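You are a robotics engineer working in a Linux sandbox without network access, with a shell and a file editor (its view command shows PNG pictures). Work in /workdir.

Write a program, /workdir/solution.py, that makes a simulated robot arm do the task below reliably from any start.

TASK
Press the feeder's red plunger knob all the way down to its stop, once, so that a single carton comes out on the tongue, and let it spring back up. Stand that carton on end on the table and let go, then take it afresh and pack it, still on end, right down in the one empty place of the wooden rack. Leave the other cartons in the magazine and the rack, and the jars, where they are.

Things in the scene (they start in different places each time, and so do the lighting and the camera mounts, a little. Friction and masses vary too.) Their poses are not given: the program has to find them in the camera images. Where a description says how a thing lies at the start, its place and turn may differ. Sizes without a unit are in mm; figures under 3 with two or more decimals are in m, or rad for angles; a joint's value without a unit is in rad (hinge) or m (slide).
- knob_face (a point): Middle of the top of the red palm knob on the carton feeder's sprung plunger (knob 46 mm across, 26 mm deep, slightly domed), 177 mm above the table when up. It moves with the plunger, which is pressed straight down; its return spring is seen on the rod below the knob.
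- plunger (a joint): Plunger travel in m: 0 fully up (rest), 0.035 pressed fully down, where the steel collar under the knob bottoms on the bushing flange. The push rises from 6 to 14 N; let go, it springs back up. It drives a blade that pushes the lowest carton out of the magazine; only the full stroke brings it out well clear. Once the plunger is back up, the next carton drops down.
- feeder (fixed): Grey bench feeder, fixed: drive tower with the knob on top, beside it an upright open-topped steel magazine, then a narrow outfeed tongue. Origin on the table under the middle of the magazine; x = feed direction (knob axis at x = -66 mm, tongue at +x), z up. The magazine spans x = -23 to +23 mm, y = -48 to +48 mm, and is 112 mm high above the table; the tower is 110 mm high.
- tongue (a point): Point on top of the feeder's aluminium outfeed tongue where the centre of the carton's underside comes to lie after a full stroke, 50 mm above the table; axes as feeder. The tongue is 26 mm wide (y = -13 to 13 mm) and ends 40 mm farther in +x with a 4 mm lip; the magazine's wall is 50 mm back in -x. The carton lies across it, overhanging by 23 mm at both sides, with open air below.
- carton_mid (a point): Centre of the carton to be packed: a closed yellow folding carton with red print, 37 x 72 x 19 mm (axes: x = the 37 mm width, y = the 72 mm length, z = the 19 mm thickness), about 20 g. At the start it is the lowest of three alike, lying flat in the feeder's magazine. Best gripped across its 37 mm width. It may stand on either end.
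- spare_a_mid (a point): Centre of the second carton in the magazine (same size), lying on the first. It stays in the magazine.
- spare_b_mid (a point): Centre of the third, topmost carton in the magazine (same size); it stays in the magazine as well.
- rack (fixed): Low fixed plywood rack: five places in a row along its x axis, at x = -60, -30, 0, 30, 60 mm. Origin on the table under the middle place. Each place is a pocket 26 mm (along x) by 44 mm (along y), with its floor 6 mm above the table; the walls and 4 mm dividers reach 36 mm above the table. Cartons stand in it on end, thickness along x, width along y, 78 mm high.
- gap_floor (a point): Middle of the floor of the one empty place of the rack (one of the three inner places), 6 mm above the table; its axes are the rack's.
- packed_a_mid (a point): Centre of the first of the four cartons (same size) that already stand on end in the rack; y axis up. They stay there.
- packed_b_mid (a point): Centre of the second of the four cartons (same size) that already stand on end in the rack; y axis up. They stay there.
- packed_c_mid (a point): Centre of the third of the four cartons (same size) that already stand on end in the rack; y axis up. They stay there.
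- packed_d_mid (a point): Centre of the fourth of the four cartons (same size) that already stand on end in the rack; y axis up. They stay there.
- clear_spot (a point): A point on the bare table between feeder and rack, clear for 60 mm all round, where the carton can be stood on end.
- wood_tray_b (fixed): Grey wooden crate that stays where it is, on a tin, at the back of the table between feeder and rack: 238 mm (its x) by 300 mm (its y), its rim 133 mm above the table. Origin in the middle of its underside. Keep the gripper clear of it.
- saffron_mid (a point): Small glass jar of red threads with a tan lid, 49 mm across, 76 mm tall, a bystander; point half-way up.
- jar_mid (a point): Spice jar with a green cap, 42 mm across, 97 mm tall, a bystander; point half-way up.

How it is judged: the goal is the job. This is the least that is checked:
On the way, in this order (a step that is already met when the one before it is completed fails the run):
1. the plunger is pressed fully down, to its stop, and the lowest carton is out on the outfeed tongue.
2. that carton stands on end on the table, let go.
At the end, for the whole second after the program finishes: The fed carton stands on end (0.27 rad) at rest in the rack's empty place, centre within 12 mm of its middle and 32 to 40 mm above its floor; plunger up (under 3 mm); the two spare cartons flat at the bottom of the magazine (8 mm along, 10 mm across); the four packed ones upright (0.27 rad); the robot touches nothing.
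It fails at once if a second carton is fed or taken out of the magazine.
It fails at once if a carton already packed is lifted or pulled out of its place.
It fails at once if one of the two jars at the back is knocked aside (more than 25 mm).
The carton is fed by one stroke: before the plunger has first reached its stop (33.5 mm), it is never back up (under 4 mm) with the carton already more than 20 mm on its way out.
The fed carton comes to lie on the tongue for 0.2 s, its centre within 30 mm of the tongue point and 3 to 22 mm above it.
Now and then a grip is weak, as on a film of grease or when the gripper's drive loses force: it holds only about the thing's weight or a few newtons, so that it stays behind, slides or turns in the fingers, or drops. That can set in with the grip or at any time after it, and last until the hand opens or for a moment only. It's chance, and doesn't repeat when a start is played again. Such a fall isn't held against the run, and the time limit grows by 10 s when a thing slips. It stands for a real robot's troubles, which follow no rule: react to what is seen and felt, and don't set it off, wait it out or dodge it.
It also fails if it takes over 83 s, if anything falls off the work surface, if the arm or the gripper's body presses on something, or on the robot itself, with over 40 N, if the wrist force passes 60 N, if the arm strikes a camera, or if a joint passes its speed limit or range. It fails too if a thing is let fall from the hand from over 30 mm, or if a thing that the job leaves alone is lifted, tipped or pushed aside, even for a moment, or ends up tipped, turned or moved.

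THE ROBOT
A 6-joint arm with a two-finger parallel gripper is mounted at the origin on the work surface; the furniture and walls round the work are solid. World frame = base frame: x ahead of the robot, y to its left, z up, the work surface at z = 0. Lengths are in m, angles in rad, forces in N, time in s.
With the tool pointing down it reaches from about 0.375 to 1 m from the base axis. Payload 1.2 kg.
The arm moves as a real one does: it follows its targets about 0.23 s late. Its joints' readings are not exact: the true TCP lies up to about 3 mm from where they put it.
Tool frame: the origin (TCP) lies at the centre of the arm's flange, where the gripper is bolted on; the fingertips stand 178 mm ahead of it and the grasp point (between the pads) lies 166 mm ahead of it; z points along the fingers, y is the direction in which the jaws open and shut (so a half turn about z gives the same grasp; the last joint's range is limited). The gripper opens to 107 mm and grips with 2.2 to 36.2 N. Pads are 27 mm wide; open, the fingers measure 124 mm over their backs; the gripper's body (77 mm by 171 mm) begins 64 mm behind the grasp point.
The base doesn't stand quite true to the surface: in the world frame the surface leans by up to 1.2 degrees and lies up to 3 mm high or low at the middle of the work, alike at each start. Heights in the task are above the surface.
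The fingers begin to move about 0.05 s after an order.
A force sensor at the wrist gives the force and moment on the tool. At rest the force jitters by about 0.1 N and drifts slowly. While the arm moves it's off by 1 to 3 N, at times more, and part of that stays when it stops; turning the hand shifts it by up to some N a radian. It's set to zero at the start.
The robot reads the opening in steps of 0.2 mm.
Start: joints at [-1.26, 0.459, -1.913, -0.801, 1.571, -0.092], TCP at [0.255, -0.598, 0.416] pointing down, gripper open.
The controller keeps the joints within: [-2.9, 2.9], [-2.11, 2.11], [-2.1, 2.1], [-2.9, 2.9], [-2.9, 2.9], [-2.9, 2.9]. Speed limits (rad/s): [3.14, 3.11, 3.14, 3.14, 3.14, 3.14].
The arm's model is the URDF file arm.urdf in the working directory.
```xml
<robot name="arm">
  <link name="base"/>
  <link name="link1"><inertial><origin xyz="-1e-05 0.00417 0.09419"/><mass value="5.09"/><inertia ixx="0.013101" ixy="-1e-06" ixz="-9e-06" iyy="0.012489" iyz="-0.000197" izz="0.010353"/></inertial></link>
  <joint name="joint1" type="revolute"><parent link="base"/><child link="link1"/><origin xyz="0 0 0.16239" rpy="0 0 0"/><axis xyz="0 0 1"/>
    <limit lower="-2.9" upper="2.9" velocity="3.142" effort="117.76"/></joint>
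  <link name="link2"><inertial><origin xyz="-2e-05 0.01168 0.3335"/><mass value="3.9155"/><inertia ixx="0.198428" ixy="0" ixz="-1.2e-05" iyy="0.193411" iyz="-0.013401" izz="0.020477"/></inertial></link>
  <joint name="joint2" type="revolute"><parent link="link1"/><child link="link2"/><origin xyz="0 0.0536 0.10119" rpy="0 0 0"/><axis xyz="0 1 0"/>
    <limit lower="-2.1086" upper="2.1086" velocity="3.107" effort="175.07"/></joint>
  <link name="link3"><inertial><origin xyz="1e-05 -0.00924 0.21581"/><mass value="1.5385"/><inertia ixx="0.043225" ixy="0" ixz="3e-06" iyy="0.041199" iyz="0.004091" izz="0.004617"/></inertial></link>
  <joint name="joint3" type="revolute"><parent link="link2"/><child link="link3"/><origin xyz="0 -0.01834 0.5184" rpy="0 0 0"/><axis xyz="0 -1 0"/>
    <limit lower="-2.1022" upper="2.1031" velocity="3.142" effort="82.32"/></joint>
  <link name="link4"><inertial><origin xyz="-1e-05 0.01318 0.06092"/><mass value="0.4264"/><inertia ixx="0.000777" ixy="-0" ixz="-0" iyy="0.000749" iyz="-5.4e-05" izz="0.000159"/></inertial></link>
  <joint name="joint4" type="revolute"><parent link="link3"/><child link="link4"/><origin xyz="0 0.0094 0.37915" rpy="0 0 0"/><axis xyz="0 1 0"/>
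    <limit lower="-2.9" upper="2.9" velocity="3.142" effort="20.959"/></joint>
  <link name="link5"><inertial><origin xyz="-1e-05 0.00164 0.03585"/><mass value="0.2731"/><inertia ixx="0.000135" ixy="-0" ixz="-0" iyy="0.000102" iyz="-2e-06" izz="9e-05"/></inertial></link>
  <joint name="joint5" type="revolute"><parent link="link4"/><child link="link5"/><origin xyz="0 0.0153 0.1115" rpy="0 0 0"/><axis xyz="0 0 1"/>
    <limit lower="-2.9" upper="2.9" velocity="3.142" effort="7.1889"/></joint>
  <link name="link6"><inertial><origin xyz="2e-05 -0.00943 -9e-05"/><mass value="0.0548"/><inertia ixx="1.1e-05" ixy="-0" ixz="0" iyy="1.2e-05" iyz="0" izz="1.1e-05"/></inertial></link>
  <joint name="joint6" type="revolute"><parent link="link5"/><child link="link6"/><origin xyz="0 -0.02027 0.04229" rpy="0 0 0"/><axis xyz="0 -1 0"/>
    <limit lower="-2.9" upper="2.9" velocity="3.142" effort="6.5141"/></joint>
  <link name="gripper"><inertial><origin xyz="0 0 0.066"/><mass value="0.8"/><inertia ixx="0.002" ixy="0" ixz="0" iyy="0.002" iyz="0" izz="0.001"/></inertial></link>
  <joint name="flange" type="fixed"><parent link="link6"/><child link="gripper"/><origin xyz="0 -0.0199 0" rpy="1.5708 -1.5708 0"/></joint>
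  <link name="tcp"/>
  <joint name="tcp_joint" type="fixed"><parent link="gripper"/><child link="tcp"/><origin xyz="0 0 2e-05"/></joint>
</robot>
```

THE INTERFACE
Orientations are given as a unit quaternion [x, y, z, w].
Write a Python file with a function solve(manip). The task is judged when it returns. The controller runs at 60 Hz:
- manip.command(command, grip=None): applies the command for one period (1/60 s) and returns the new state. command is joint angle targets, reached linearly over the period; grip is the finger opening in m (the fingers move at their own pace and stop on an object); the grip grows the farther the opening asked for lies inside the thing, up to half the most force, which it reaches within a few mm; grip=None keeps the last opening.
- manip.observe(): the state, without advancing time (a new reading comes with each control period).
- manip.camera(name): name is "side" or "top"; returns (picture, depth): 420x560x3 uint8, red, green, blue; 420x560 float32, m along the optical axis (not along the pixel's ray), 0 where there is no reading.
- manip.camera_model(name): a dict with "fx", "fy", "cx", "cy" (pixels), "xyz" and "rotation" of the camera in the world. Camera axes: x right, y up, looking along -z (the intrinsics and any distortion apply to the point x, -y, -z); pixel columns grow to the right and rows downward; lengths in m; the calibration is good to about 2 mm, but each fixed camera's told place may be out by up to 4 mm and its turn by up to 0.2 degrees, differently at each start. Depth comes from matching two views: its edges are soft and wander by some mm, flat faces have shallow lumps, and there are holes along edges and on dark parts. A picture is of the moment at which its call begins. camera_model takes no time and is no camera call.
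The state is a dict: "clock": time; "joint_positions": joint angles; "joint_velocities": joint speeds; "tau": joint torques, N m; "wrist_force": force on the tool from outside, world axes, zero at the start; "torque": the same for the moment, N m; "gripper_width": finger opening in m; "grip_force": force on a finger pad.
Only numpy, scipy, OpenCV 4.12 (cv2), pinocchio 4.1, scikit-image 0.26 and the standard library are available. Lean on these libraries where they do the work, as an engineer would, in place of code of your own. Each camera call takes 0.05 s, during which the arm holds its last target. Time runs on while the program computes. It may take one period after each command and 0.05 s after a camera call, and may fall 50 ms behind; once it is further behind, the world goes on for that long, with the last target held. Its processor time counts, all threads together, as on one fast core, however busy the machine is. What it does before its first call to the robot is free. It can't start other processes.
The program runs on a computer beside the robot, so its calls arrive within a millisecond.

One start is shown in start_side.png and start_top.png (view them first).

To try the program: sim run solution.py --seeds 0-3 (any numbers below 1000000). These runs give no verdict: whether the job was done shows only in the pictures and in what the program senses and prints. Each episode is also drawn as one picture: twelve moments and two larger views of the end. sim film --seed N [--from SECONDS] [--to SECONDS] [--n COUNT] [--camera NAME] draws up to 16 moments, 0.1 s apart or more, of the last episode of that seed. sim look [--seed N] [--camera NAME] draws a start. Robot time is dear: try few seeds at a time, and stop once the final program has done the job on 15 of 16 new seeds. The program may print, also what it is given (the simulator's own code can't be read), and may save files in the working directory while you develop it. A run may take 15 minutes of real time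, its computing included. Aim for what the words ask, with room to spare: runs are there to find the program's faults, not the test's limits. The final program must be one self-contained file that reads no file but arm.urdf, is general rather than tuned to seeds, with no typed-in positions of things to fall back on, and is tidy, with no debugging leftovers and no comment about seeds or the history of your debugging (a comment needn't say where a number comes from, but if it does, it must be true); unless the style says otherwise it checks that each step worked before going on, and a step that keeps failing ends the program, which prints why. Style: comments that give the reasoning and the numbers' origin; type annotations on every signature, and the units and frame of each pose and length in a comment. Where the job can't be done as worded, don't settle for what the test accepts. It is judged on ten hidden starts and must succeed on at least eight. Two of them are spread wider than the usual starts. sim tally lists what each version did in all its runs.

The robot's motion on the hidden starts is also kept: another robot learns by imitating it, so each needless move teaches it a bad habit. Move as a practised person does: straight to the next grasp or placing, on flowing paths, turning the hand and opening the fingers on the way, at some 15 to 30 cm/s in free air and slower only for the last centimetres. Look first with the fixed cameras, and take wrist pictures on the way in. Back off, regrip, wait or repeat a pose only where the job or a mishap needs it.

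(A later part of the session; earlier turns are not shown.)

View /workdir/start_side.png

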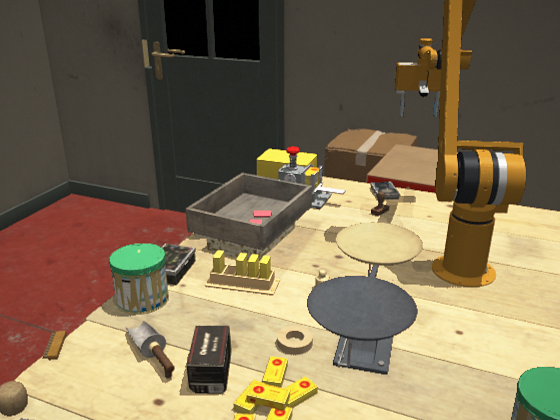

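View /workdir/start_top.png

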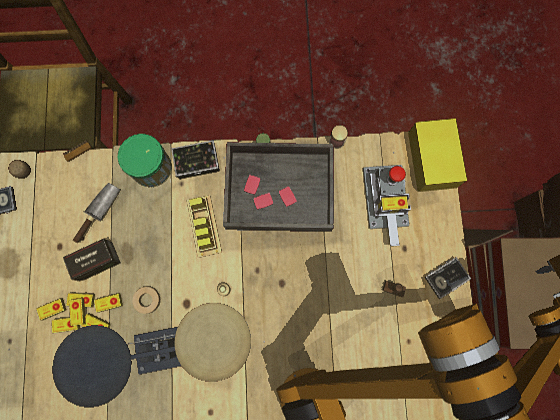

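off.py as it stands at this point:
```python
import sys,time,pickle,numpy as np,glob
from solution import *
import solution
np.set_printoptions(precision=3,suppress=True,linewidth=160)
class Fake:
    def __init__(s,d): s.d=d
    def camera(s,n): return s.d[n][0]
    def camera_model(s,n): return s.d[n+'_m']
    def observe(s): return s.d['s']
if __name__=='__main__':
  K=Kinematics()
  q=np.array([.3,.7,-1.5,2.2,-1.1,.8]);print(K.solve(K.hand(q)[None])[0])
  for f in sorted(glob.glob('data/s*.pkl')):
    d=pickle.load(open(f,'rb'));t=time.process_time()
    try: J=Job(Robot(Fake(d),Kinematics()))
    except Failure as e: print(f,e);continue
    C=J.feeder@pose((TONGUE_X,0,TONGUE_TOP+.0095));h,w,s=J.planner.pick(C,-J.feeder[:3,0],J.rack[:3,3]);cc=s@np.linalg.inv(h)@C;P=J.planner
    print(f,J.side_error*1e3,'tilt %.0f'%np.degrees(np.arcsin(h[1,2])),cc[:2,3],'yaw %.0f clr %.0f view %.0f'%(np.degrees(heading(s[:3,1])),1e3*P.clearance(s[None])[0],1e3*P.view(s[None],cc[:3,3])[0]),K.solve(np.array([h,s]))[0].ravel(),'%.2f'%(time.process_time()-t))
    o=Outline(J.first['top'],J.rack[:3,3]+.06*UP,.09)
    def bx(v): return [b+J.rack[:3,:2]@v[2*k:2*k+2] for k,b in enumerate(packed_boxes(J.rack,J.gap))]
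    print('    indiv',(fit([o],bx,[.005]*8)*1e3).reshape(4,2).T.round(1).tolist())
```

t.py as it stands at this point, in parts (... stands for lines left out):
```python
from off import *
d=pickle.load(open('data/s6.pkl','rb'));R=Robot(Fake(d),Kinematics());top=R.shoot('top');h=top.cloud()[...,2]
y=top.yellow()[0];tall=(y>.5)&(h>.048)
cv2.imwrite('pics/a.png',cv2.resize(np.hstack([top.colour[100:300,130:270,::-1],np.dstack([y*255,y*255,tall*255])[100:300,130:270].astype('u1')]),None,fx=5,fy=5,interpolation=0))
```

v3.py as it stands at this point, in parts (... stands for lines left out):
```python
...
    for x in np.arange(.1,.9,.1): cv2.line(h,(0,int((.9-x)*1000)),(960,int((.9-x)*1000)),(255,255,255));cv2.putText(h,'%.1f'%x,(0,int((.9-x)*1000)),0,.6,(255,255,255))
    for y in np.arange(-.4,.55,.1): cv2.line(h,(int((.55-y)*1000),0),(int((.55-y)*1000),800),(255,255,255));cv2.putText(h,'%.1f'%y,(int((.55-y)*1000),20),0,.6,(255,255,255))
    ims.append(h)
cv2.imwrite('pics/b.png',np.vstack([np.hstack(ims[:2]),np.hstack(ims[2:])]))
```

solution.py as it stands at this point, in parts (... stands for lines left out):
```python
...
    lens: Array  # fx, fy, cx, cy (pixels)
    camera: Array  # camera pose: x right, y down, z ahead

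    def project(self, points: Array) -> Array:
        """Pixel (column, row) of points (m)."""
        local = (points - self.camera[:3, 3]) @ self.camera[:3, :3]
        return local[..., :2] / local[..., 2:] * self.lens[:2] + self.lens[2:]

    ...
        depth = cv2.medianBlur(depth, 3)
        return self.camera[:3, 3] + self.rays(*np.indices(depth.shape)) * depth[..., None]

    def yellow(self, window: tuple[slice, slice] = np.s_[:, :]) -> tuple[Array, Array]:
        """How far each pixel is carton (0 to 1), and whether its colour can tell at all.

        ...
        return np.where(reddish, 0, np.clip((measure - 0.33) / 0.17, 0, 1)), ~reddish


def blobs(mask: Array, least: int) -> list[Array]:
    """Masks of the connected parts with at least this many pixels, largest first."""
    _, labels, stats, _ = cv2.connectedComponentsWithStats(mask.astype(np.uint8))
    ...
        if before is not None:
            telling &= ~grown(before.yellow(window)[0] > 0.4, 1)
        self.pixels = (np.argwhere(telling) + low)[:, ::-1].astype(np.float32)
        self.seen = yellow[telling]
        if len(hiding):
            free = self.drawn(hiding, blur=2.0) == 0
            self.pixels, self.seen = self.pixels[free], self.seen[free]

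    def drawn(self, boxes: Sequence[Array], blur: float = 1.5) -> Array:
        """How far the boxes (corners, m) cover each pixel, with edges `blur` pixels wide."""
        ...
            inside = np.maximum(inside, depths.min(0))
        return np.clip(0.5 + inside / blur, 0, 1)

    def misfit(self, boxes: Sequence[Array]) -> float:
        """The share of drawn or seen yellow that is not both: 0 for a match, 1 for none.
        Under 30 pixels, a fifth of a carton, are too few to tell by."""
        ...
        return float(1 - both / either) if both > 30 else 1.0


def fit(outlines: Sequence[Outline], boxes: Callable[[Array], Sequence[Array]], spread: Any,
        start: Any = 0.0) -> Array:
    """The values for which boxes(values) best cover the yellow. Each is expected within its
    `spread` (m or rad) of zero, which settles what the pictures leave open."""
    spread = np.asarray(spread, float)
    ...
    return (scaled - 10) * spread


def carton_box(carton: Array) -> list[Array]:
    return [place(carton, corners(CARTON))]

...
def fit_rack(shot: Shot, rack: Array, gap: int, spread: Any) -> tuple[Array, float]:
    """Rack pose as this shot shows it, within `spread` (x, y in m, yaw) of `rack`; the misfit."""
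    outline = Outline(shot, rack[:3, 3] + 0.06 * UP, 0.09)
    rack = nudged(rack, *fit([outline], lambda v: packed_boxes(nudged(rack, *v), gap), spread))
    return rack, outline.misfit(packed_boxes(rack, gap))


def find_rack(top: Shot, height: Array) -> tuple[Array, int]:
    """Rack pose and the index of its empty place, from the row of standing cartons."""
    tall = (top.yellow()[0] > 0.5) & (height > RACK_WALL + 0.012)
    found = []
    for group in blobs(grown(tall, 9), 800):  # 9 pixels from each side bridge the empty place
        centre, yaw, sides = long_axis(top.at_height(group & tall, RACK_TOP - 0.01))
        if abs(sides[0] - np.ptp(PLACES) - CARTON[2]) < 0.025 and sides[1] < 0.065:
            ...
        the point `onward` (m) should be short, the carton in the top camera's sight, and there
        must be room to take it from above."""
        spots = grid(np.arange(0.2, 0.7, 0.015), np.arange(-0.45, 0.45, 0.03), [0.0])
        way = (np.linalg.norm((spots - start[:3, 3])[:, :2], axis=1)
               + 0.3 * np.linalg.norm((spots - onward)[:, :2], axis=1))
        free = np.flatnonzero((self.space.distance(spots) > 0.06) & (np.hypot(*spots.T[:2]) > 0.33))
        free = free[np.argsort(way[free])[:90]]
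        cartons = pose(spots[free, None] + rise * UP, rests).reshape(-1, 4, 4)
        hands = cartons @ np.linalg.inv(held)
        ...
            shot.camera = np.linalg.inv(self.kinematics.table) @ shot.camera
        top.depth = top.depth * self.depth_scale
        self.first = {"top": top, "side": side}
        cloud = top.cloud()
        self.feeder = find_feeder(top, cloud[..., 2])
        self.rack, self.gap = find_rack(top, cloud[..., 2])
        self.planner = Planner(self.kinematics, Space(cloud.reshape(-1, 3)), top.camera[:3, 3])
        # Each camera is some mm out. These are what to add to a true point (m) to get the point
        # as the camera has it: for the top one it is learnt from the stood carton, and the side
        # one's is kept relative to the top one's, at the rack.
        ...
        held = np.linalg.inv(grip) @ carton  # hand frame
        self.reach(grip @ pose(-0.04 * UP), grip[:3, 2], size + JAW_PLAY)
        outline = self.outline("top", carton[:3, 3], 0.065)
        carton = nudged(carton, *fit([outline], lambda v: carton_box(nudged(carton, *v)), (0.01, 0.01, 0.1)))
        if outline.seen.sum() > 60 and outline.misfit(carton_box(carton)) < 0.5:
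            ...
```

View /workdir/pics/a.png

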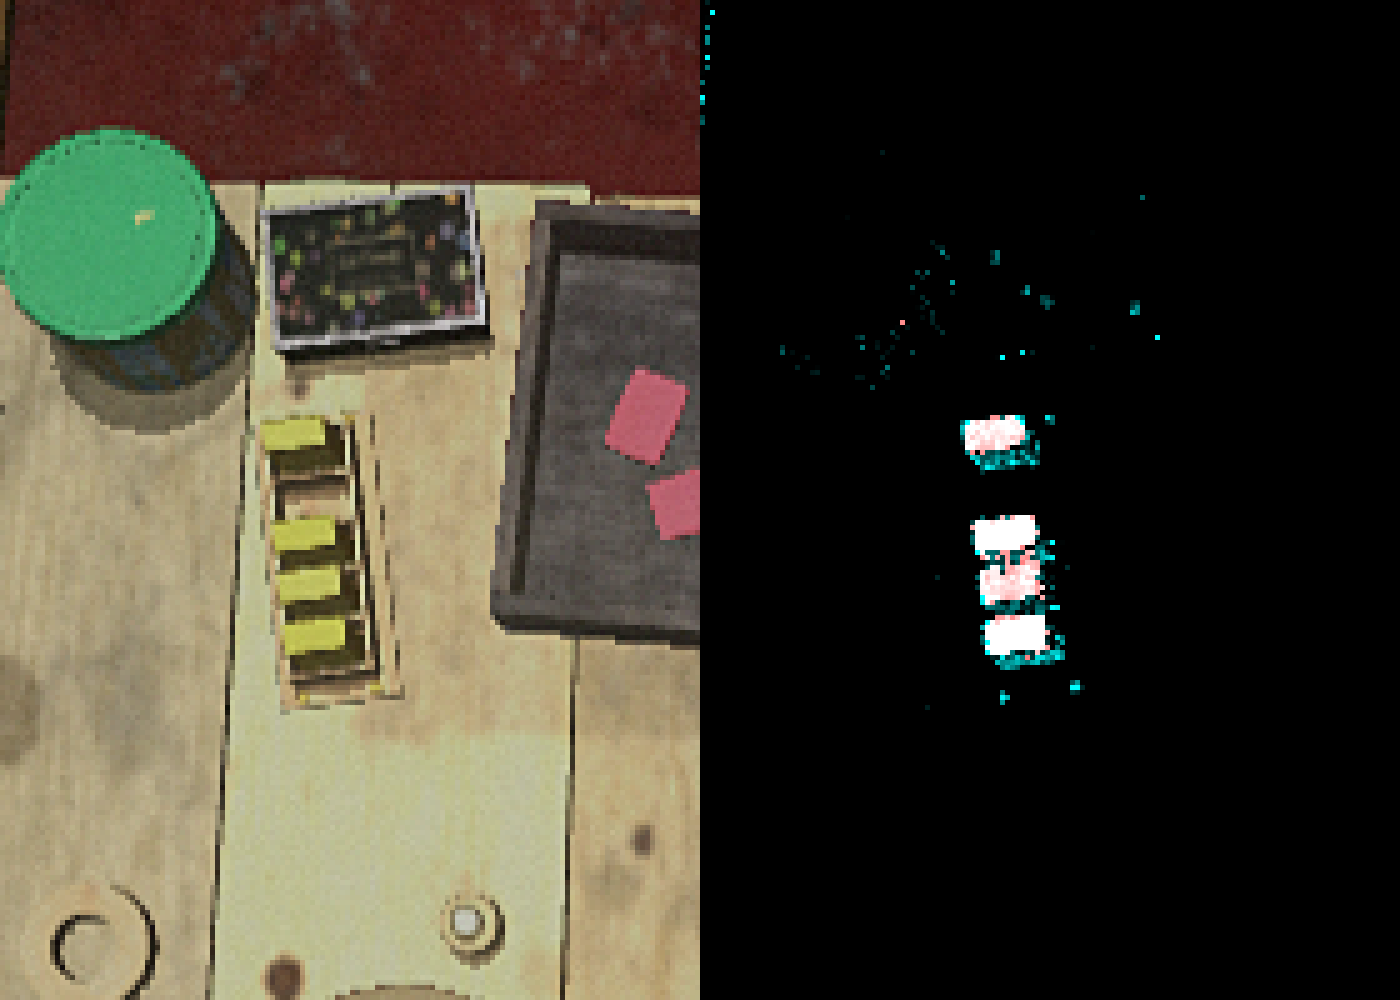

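```bash
cd /workdir; python - <<'E'
s=open('solution.py').read()
def rep(a,b):
    global s
    assert s.count(a)==1,a
    s=s.replace(a,b)
rep('''z ahead

    def project''','''z ahead
    wood: float = 0.0  # the bare table's saturation in this light

    def project''')
a=s.index("    def yellow(self");b=s.index("def blobs(")
s=s[:a]+'''    def saturation(self, window: Any) -> tuple[Array, Array]:
        """Yellow saturation of some pixels, a ratio that shade hardly alters; their brightness."""
        red, green, blue = np.moveaxis(self.colour[window].astype(np.float32), -1, 0)
        bright = np.maximum(red, green) + 2
        return (np.minimum(red, green) - blue) / bright, bright

    def gauge_wood(self, table: Array) -> None:
        """Take the wood's saturation from where these points of the bare table (m) show."""
        columns, rows = np.clip(self.project(table), 0, np.array(self.depth.shape[::-1]) - 1).astype(int).T
        self.wood = float(np.median(self.saturation((rows, columns))[0]))

    def yellow(self, window: Any = np.s_[:, :]) -> tuple[Array, Array]:
        """How far each pixel is carton (0 to 1), and whether its colour can tell at all.

        Cartons are about 0.3 more saturated than the wood. So is the orange arm, nearly, but
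        it is redder, as is the cartons' print: such pixels say nothing."""
        red, green, blue = np.moveaxis(self.colour[window].astype(np.float32), -1, 0)
        excess = self.saturation(window)[0] - self.wood
        reddish = (green < 0.80 * red) & (excess < 0.32) & (blue < 0.42 * red)
        return np.where(reddish, 0, np.clip((excess - 0.07) / 0.16, 0, 1)), ~reddish


'''+s[b:]
rep('''        self.seen = yellow[telling]
        if len(hiding):
            free = self.drawn(hiding, blur=2.0) == 0
            self.pixels, self.seen = self.pixels[free], self.seen[free]
''','''        saturation, bright = shot.saturation(window)
        # The amount of yellow, unlike the ratio, mixes evenly in a pixel that an edge runs through.
        amount = np.maximum(saturation - shot.wood - 0.03, 0) * bright
        free = self.drawn(hiding, blur=2.0) == 0
        self.pixels, self.seen, amount = self.pixels[free], yellow[telling][free], amount[telling][free]
        self.amount = amount / amount.max(initial=1.0)
''')
rep('''    def misfit(self''','''    def rough(self, boxes: Sequence[Array]) -> Array:
        """Drawn less seen yellow, with wide edges that draw the boxes in from afar."""
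        return self.drawn(boxes, 3.0) - self.seen

    def fine(self, boxes: Sequence[Array]) -> Array:
        """Drawn less seen amount of yellow, with tops and sides each in their best shade."""
        tops = [box[np.argsort(box[:, 2])[4:]] for box in boxes]
        faces = np.column_stack([self.drawn(boxes), self.drawn(tops)]).astype(float)
        shades = np.linalg.solve(faces.T @ faces + 0.1 * np.eye(2), faces.T @ self.amount)
        return faces @ shades - self.amount

    def misfit(self''')
a=s.index("\n\ndef fit(outlines");b=s.index("def carton_box(")
s=s[:a]+'''
    def fit(self, boxes: Callable[[Array], Sequence[Array]], spread: Any, start: Any = 0.0) -> Array:
        """The values for which boxes(values) best cover the yellow. Each is expected within its
        `spread` (m or rad) of zero, which settles what the picture leaves open."""
        spread = np.asarray(spread, float)

        def residuals(scaled: Array, compare: Callable[[Sequence[Array]], Array]) -> Array:
            return np.append(compare(boxes((scaled - 10) * spread)), 0.5 * (scaled - 10))

        scaled = 10 + start / spread  # kept away from zero, as the solver's steps are relative
        for compare in (self.rough, self.fine):
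            scaled = optimize.leastsq(residuals, scaled, (compare,), epsfcn=1e-6, ftol=1e-3, xtol=1e-4,
                                      maxfev=10 * (len(spread) + 1), factor=0.1, full_output=True)[0]
        return (scaled - 10) * spread


'''+s[b:]
s=s.replace("fit([outline], ","outline.fit(")
rep('''    tall = (top.yellow()[0] > 0.5) & (height > RACK_WALL + 0.012)
''','''    tall = (top.yellow()[0] > 0.5) & (height > RACK_WALL + 0.012)
    tall = cv2.morphologyEx(tall.astype(np.uint8), cv2.MORPH_OPEN, np.ones((3, 3))) > 0
''')
rep('''        cloud = top.cloud()
        self.feeder''','''        cloud = top.cloud()
        bare = cloud[(np.abs(cloud[..., 2]) < 0.005) & (cloud[..., 0] > 0.25) & (np.abs(cloud[..., 1]) < 0.5)]
        for shot in (top, side):
            shot.gauge_wood(bare[::10])
        self.feeder''')
rep('''-error)
''','''-error)
        shot.wood = self.first[name].wood
''')
rep('''        way = (np.linalg.norm((spots - start[:3, 3])[:, :2], axis=1)
               + 0.3 * np.linalg.norm((spots - onward)[:, :2], axis=1))
        free = np.flatnonzero((self.space.distance(spots) > 0.06) & (np.hypot(*spots.T[:2]) > 0.33))
''','''        room = self.space.distance(spots)
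        # The first stretch counts for more: the grip by one end is the less firm one.
        way = (1.5 * np.linalg.norm((spots - start[:3, 3])[:, :2], axis=1)
               + np.linalg.norm((spots - onward)[:, :2], axis=1) + 3 * np.maximum(0.1 - room, 0))
        free = np.flatnonzero((room > 0.06) & (np.hypot(*spots.T[:2]) > 0.33))
''')
open('solution.py','w').write(s)
E
sed -i 's/fit(\[o\],/o.fit(/' off.py; OMP_NUM_THREADS=1 python off.py
cat > dev.py <<'E'
import pickle,time,sys,types
mod=types.ModuleType('sol');sys.modules['sol']=mod
exec(compile(open('solution.py').read(),'solution.py','exec'),mod.__dict__)
import numpy as np
np.set_printoptions(precision=4,suppress=True,linewidth=160)
LOG=[];FITS=[];SH=[]
class W:
    def __init__(s,m): s.m=m
    def command(s,c,g=None):
        r=s.m.command(c,g);LOG.append((np.array(c),g,r));return r
    def observe(s): return s.m.observe()
    def camera(s,n):
        st=s.m.observe();r=s.m.camera(n);SH.append((n,st,r,s.m.camera_model(n)));return r
    def camera_model(s,n): return s.m.camera_model(n)
def solve(m):
    now=lambda:m.observe()['clock']
    of=mod.Outline.fit
    def fit(s,b,sp,start=0.):
        v=of(s,b,sp,start);mf=s.misfit(b(v));FITS.append((now(),sys._getframe(1).f_code.co_name,s.shot.colour,s.pixels,s.seen,[s.shot.project(x) for x in b(v)],mf))
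        if FITS[-1][1] not in('fit_rack',): print(' %.1f fit'%now(),FITS[-1][1],(v*1e3).round(1),'mf %.2f n %d'%(mf,s.seen.sum()))
        return v
    mod.Outline.fit=fit
    ofo=mod.Robot.follow
    def follow(s,r,**k):
        v=ofo(s,r,**k)
        if 'push' in k and (v or k['push']<5): print(' %.1f guarded'%now(),v,(s.hand()[:3,3]*1e3).round(1),'over %.1f'%((s.hand()[2,3]-s.kinematics.hand(r[-1])[2,3])*1e3))
        return v
    mod.Robot.follow=follow
    import os
    if os.path.exists('hook.py'): exec(open('hook.py').read(),{'mod':mod,'np':np,'m':m})
    try: mod.solve(W(m))
    finally:
        key='%04d'%(abs(m.camera_model('top')['xyz'][0])*1e6%1e4);print('key',key)
        pickle.dump((LOG,FITS,SH,mod.KINEMATICS.table),open('data/run_%s.pkl'%key,'wb'))
E
cat > show.py <<'E'
import sys,pickle,cv2,numpy as np
rows=[]
for k in sys.argv[1:]:
    L,F,S,T=pickle.load(open('data/run_%s.pkl'%k,'rb'));t=[]
    for c,n,im,px,seen,bx,mf in F:
        lo=px.min(0).astype(int)-4;w=int((px.max(0)-px.min(0)).max())+8;z=260/w
        A=np.array([[z,0,-(lo[0]-.5)*z-.5],[0,z,-(lo[1]-.5)*z-.5]])
        m=np.full(im.shape,(90,0,0),'u1');m[px[:,1].astype(int),px[:,0].astype(int)]=(seen*255)[:,None]
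        p=[]
        for I in(im[...,::-1].copy(),m):
            J=cv2.warpAffine(I,A,(260,260),flags=0)
            for b in bx: cv2.polylines(J,[cv2.convexHull((b@A[:,:2].T+A[:,2]).astype('i4'))],True,(255,0,255))
            p.append(J)
        cv2.putText(p[1],'%s %.1f %s %.2f'%(k,c,n[:10],mf),(2,15),0,.5,(0,255,0));t.append(np.vstack(p))
    while len(t)%7: t.append(t[0]*0)
    rows+=[np.hstack(t[i:i+7]) for i in range(0,len(t),7)]
cv2.imwrite('pics/a.png',np.vstack(rows))
E
sim run dev.py --seeds 2
```

```text
[[ 0.3  0.7 -1.5  2.2 -1.1  0.8]]
data/s0.pkl [-11.245  12.531   0.   ] tilt 43 [ 0.335 -0.09 ] yaw -0 clr 25 view 53 [-0.868  1.161 -1.488  2.567 -2.202  0.819  0.003  0.926 -2.017  1.771 -0.785  1.574] 0.49
    indiv [[-0.1, 0.1, 0.3, -0.2], [-0.0, 0.2, -0.1, -0.1]]
data/s1.pkl [ 0.917 -3.395  0.   ] tilt 36 [ 0.32 -0.15] yaw -7 clr 21 view 71 [-0.829  1.165 -1.428  2.701 -1.87   0.421 -0.123  0.975 -2.002  1.746 -0.646  1.584] 0.58
    indiv [[0.1, -0.0, 0.2, -0.2], [0.2, -0.2, 0.2, -0.1]]
data/s2.pkl [-2.867 11.984  0.   ] tilt 36 [ 0.35 -0.03] yaw 15 clr 22 view 82 [-0.929  1.09  -1.596  2.473 -2.054  0.769  0.232  0.956 -2.03   1.687 -0.646  1.521] 0.59
    indiv [[0.2, 0.2, -0.1, -0.3], [-0.1, 0.0, 0.2, 0.0]]
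data/s3.pkl [ 3.82  -3.508  0.   ] tilt 37 [ 0.335 -0.15 ] yaw -0 clr 25 view 47 [-0.894  1.203 -1.281  2.769 -1.944  0.546 -0.121  0.917 -2.037  1.599 -0.655  1.371] 0.44
    indiv [[0.1, -0.1, 0.1, -0.0], [-0.0, -0.0, 0.1, -0.1]]
data/s4.pkl [0.944 7.    0.   ] tilt 43 [ 0.32 -0.09] yaw -7 clr 25 view 73 [-0.771  1.162 -1.455  2.56  -2.229  0.885 -0.001  0.968 -2.001  1.872 -0.794  1.753] 0.39
    indiv [[0.4, 0.0, -0.2, -0.5], [-0.1, 0.1, -0.2, 0.1]]
data/s5.pkl [-0.079  3.592  0.   ] tilt 44 [ 0.335 -0.06 ] yaw -0 clr 25 view 75 [-0.911  1.164 -1.561  2.6   -2.098  0.622  0.091  0.957 -1.996  1.851 -0.79   1.699] 0.49
    indiv [[0.6, -0.1, -0.3, 0.0], [0.3, -0.5, 0.4, -0.1]]
data/s6.pkl [0.193 1.223 0.   ] tilt 37 [ 0.335 -0.12 ] yaw -0 clr 25 view 73 [-0.774  1.18  -1.343  2.712 -1.971  0.595 -0.031  0.957 -2.017  1.698 -0.646  1.52 ] 0.40
    indiv [[0.0, 0.3, -0.1, -0.1], [0.1, -0.1, -0.0, -0.1]]
data/s7.pkl [-0.318  1.586  0.   ] tilt 30 [ 0.35 -0.12] yaw 7 clr 25 view 56 [-0.904  1.052 -1.593  2.438 -1.949  0.76   0.006  0.943 -2.047  1.511 -0.537  1.325] 0.39
    indiv [[0.2, 0.3, -0.4, -0.3], [0.1, 0.0, -0.2, -0.1]]
seed 2: ran (20.32 s, 0.53 s of it while the program computed)
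  peaks (forces smoothed over 0.04 s; joint_speed as a share of its limit): {'wrist_N': 23.99, 'joint_speed': 0.62}
  printed:
     5.5 guarded True [ 509.5 -246.3  155.3] over 15.3
     7.3 fit stand [ 0.2  1.  -0.4] mf 0.16 n 210
     10.3 fit turned_in_hand [1.6 0.  1.8 0.4] mf 0.08 n 73
     11.2 guarded True [347.6 -94.   62.5] over 16.5
     11.5 fit stand [ 1.9  2.8 -7.4] mf 0.16 n 109
     16.0 fit lined_up [  1.4  -0.4  -4.9 -26.1] mf 0.11 n 135
     18.0 guarded True [535.7 389.1  65.2] over 7.2
     19.0 fit check_packed [-0.  -0.1  0.9] mf 0.10 n 232
    Done: the carton stands in the rack's empty place.
    key 5360
seed 2 drawn, picture: /workdir/pics/film_10_2.png
1 run
```

View /workdir/pics/film_10_2.png

```bash
cd /workdir; python show.py 5360; cat > plot.py <<'E'
import sys,pickle,cv2,numpy as np
from solution import *
L,F,S,T=pickle.load(open('data/run_%s.pkl'%sys.argv[1],'rb'));K=Kinematics();K.table=T
t=np.array([l[2]['clock'] for l in L]);P=np.array([K.hand(l[2]['joint_positions'])[:3,3] for l in L])
v=np.linalg.norm(P[4:]-P[:-4],axis=1)/(t[4:]-t[:-4]);v=np.pad(v,2)
Fo=np.array([l[2]['wrist_force'] for l in L]);w=np.array([l[2]['gripper_width'] for l in L]);g=np.array([l[2]['grip_force'] for l in L])
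W=1900;im=np.full((1200,W,3),255,'u1');sx=W/t[-1]
def pl(k,y,lo,hi,c,name,st):
    cv2.putText(im,'%s %g..%g'%(name,lo,hi),(5,k*300+20),0,.6,(0,0,0))
    for a in np.arange(lo,hi,st): yy=int(k*300+300-(a-lo)/(hi-lo)*300);cv2.line(im,(0,yy),(W,yy),(225,225,225))
    cv2.polylines(im,[np.c_[t*sx,k*300+300-(y-lo)/(hi-lo)*300].astype('i4')],False,c)
for s in range(int(t[-1])+1): cv2.line(im,(int(s*sx),0),(int(s*sx),1200),(225,225,225));cv2.putText(im,str(s),(int(s*sx),1195),0,.5,(0,0,0))
pl(0,v,0,.5,(0,0,0),'speed',.1);pl(1,P[:,2],0,.3,(0,0,0),'z',.05)
for i,c in enumerate([(0,0,255),(0,160,0),(255,0,0)]): pl(2,Fo[:,i],-5,25,c,'F',5)
pl(3,w*1e3,0,110,(0,0,0),'w,g',10);pl(3,g,0,110,(0,0,255),'w,g',10)
cv2.imwrite('pics/b.png',im)
E
python plot.py 5360
```

View /workdir/pics/a.png

View /workdir/pics/b.png

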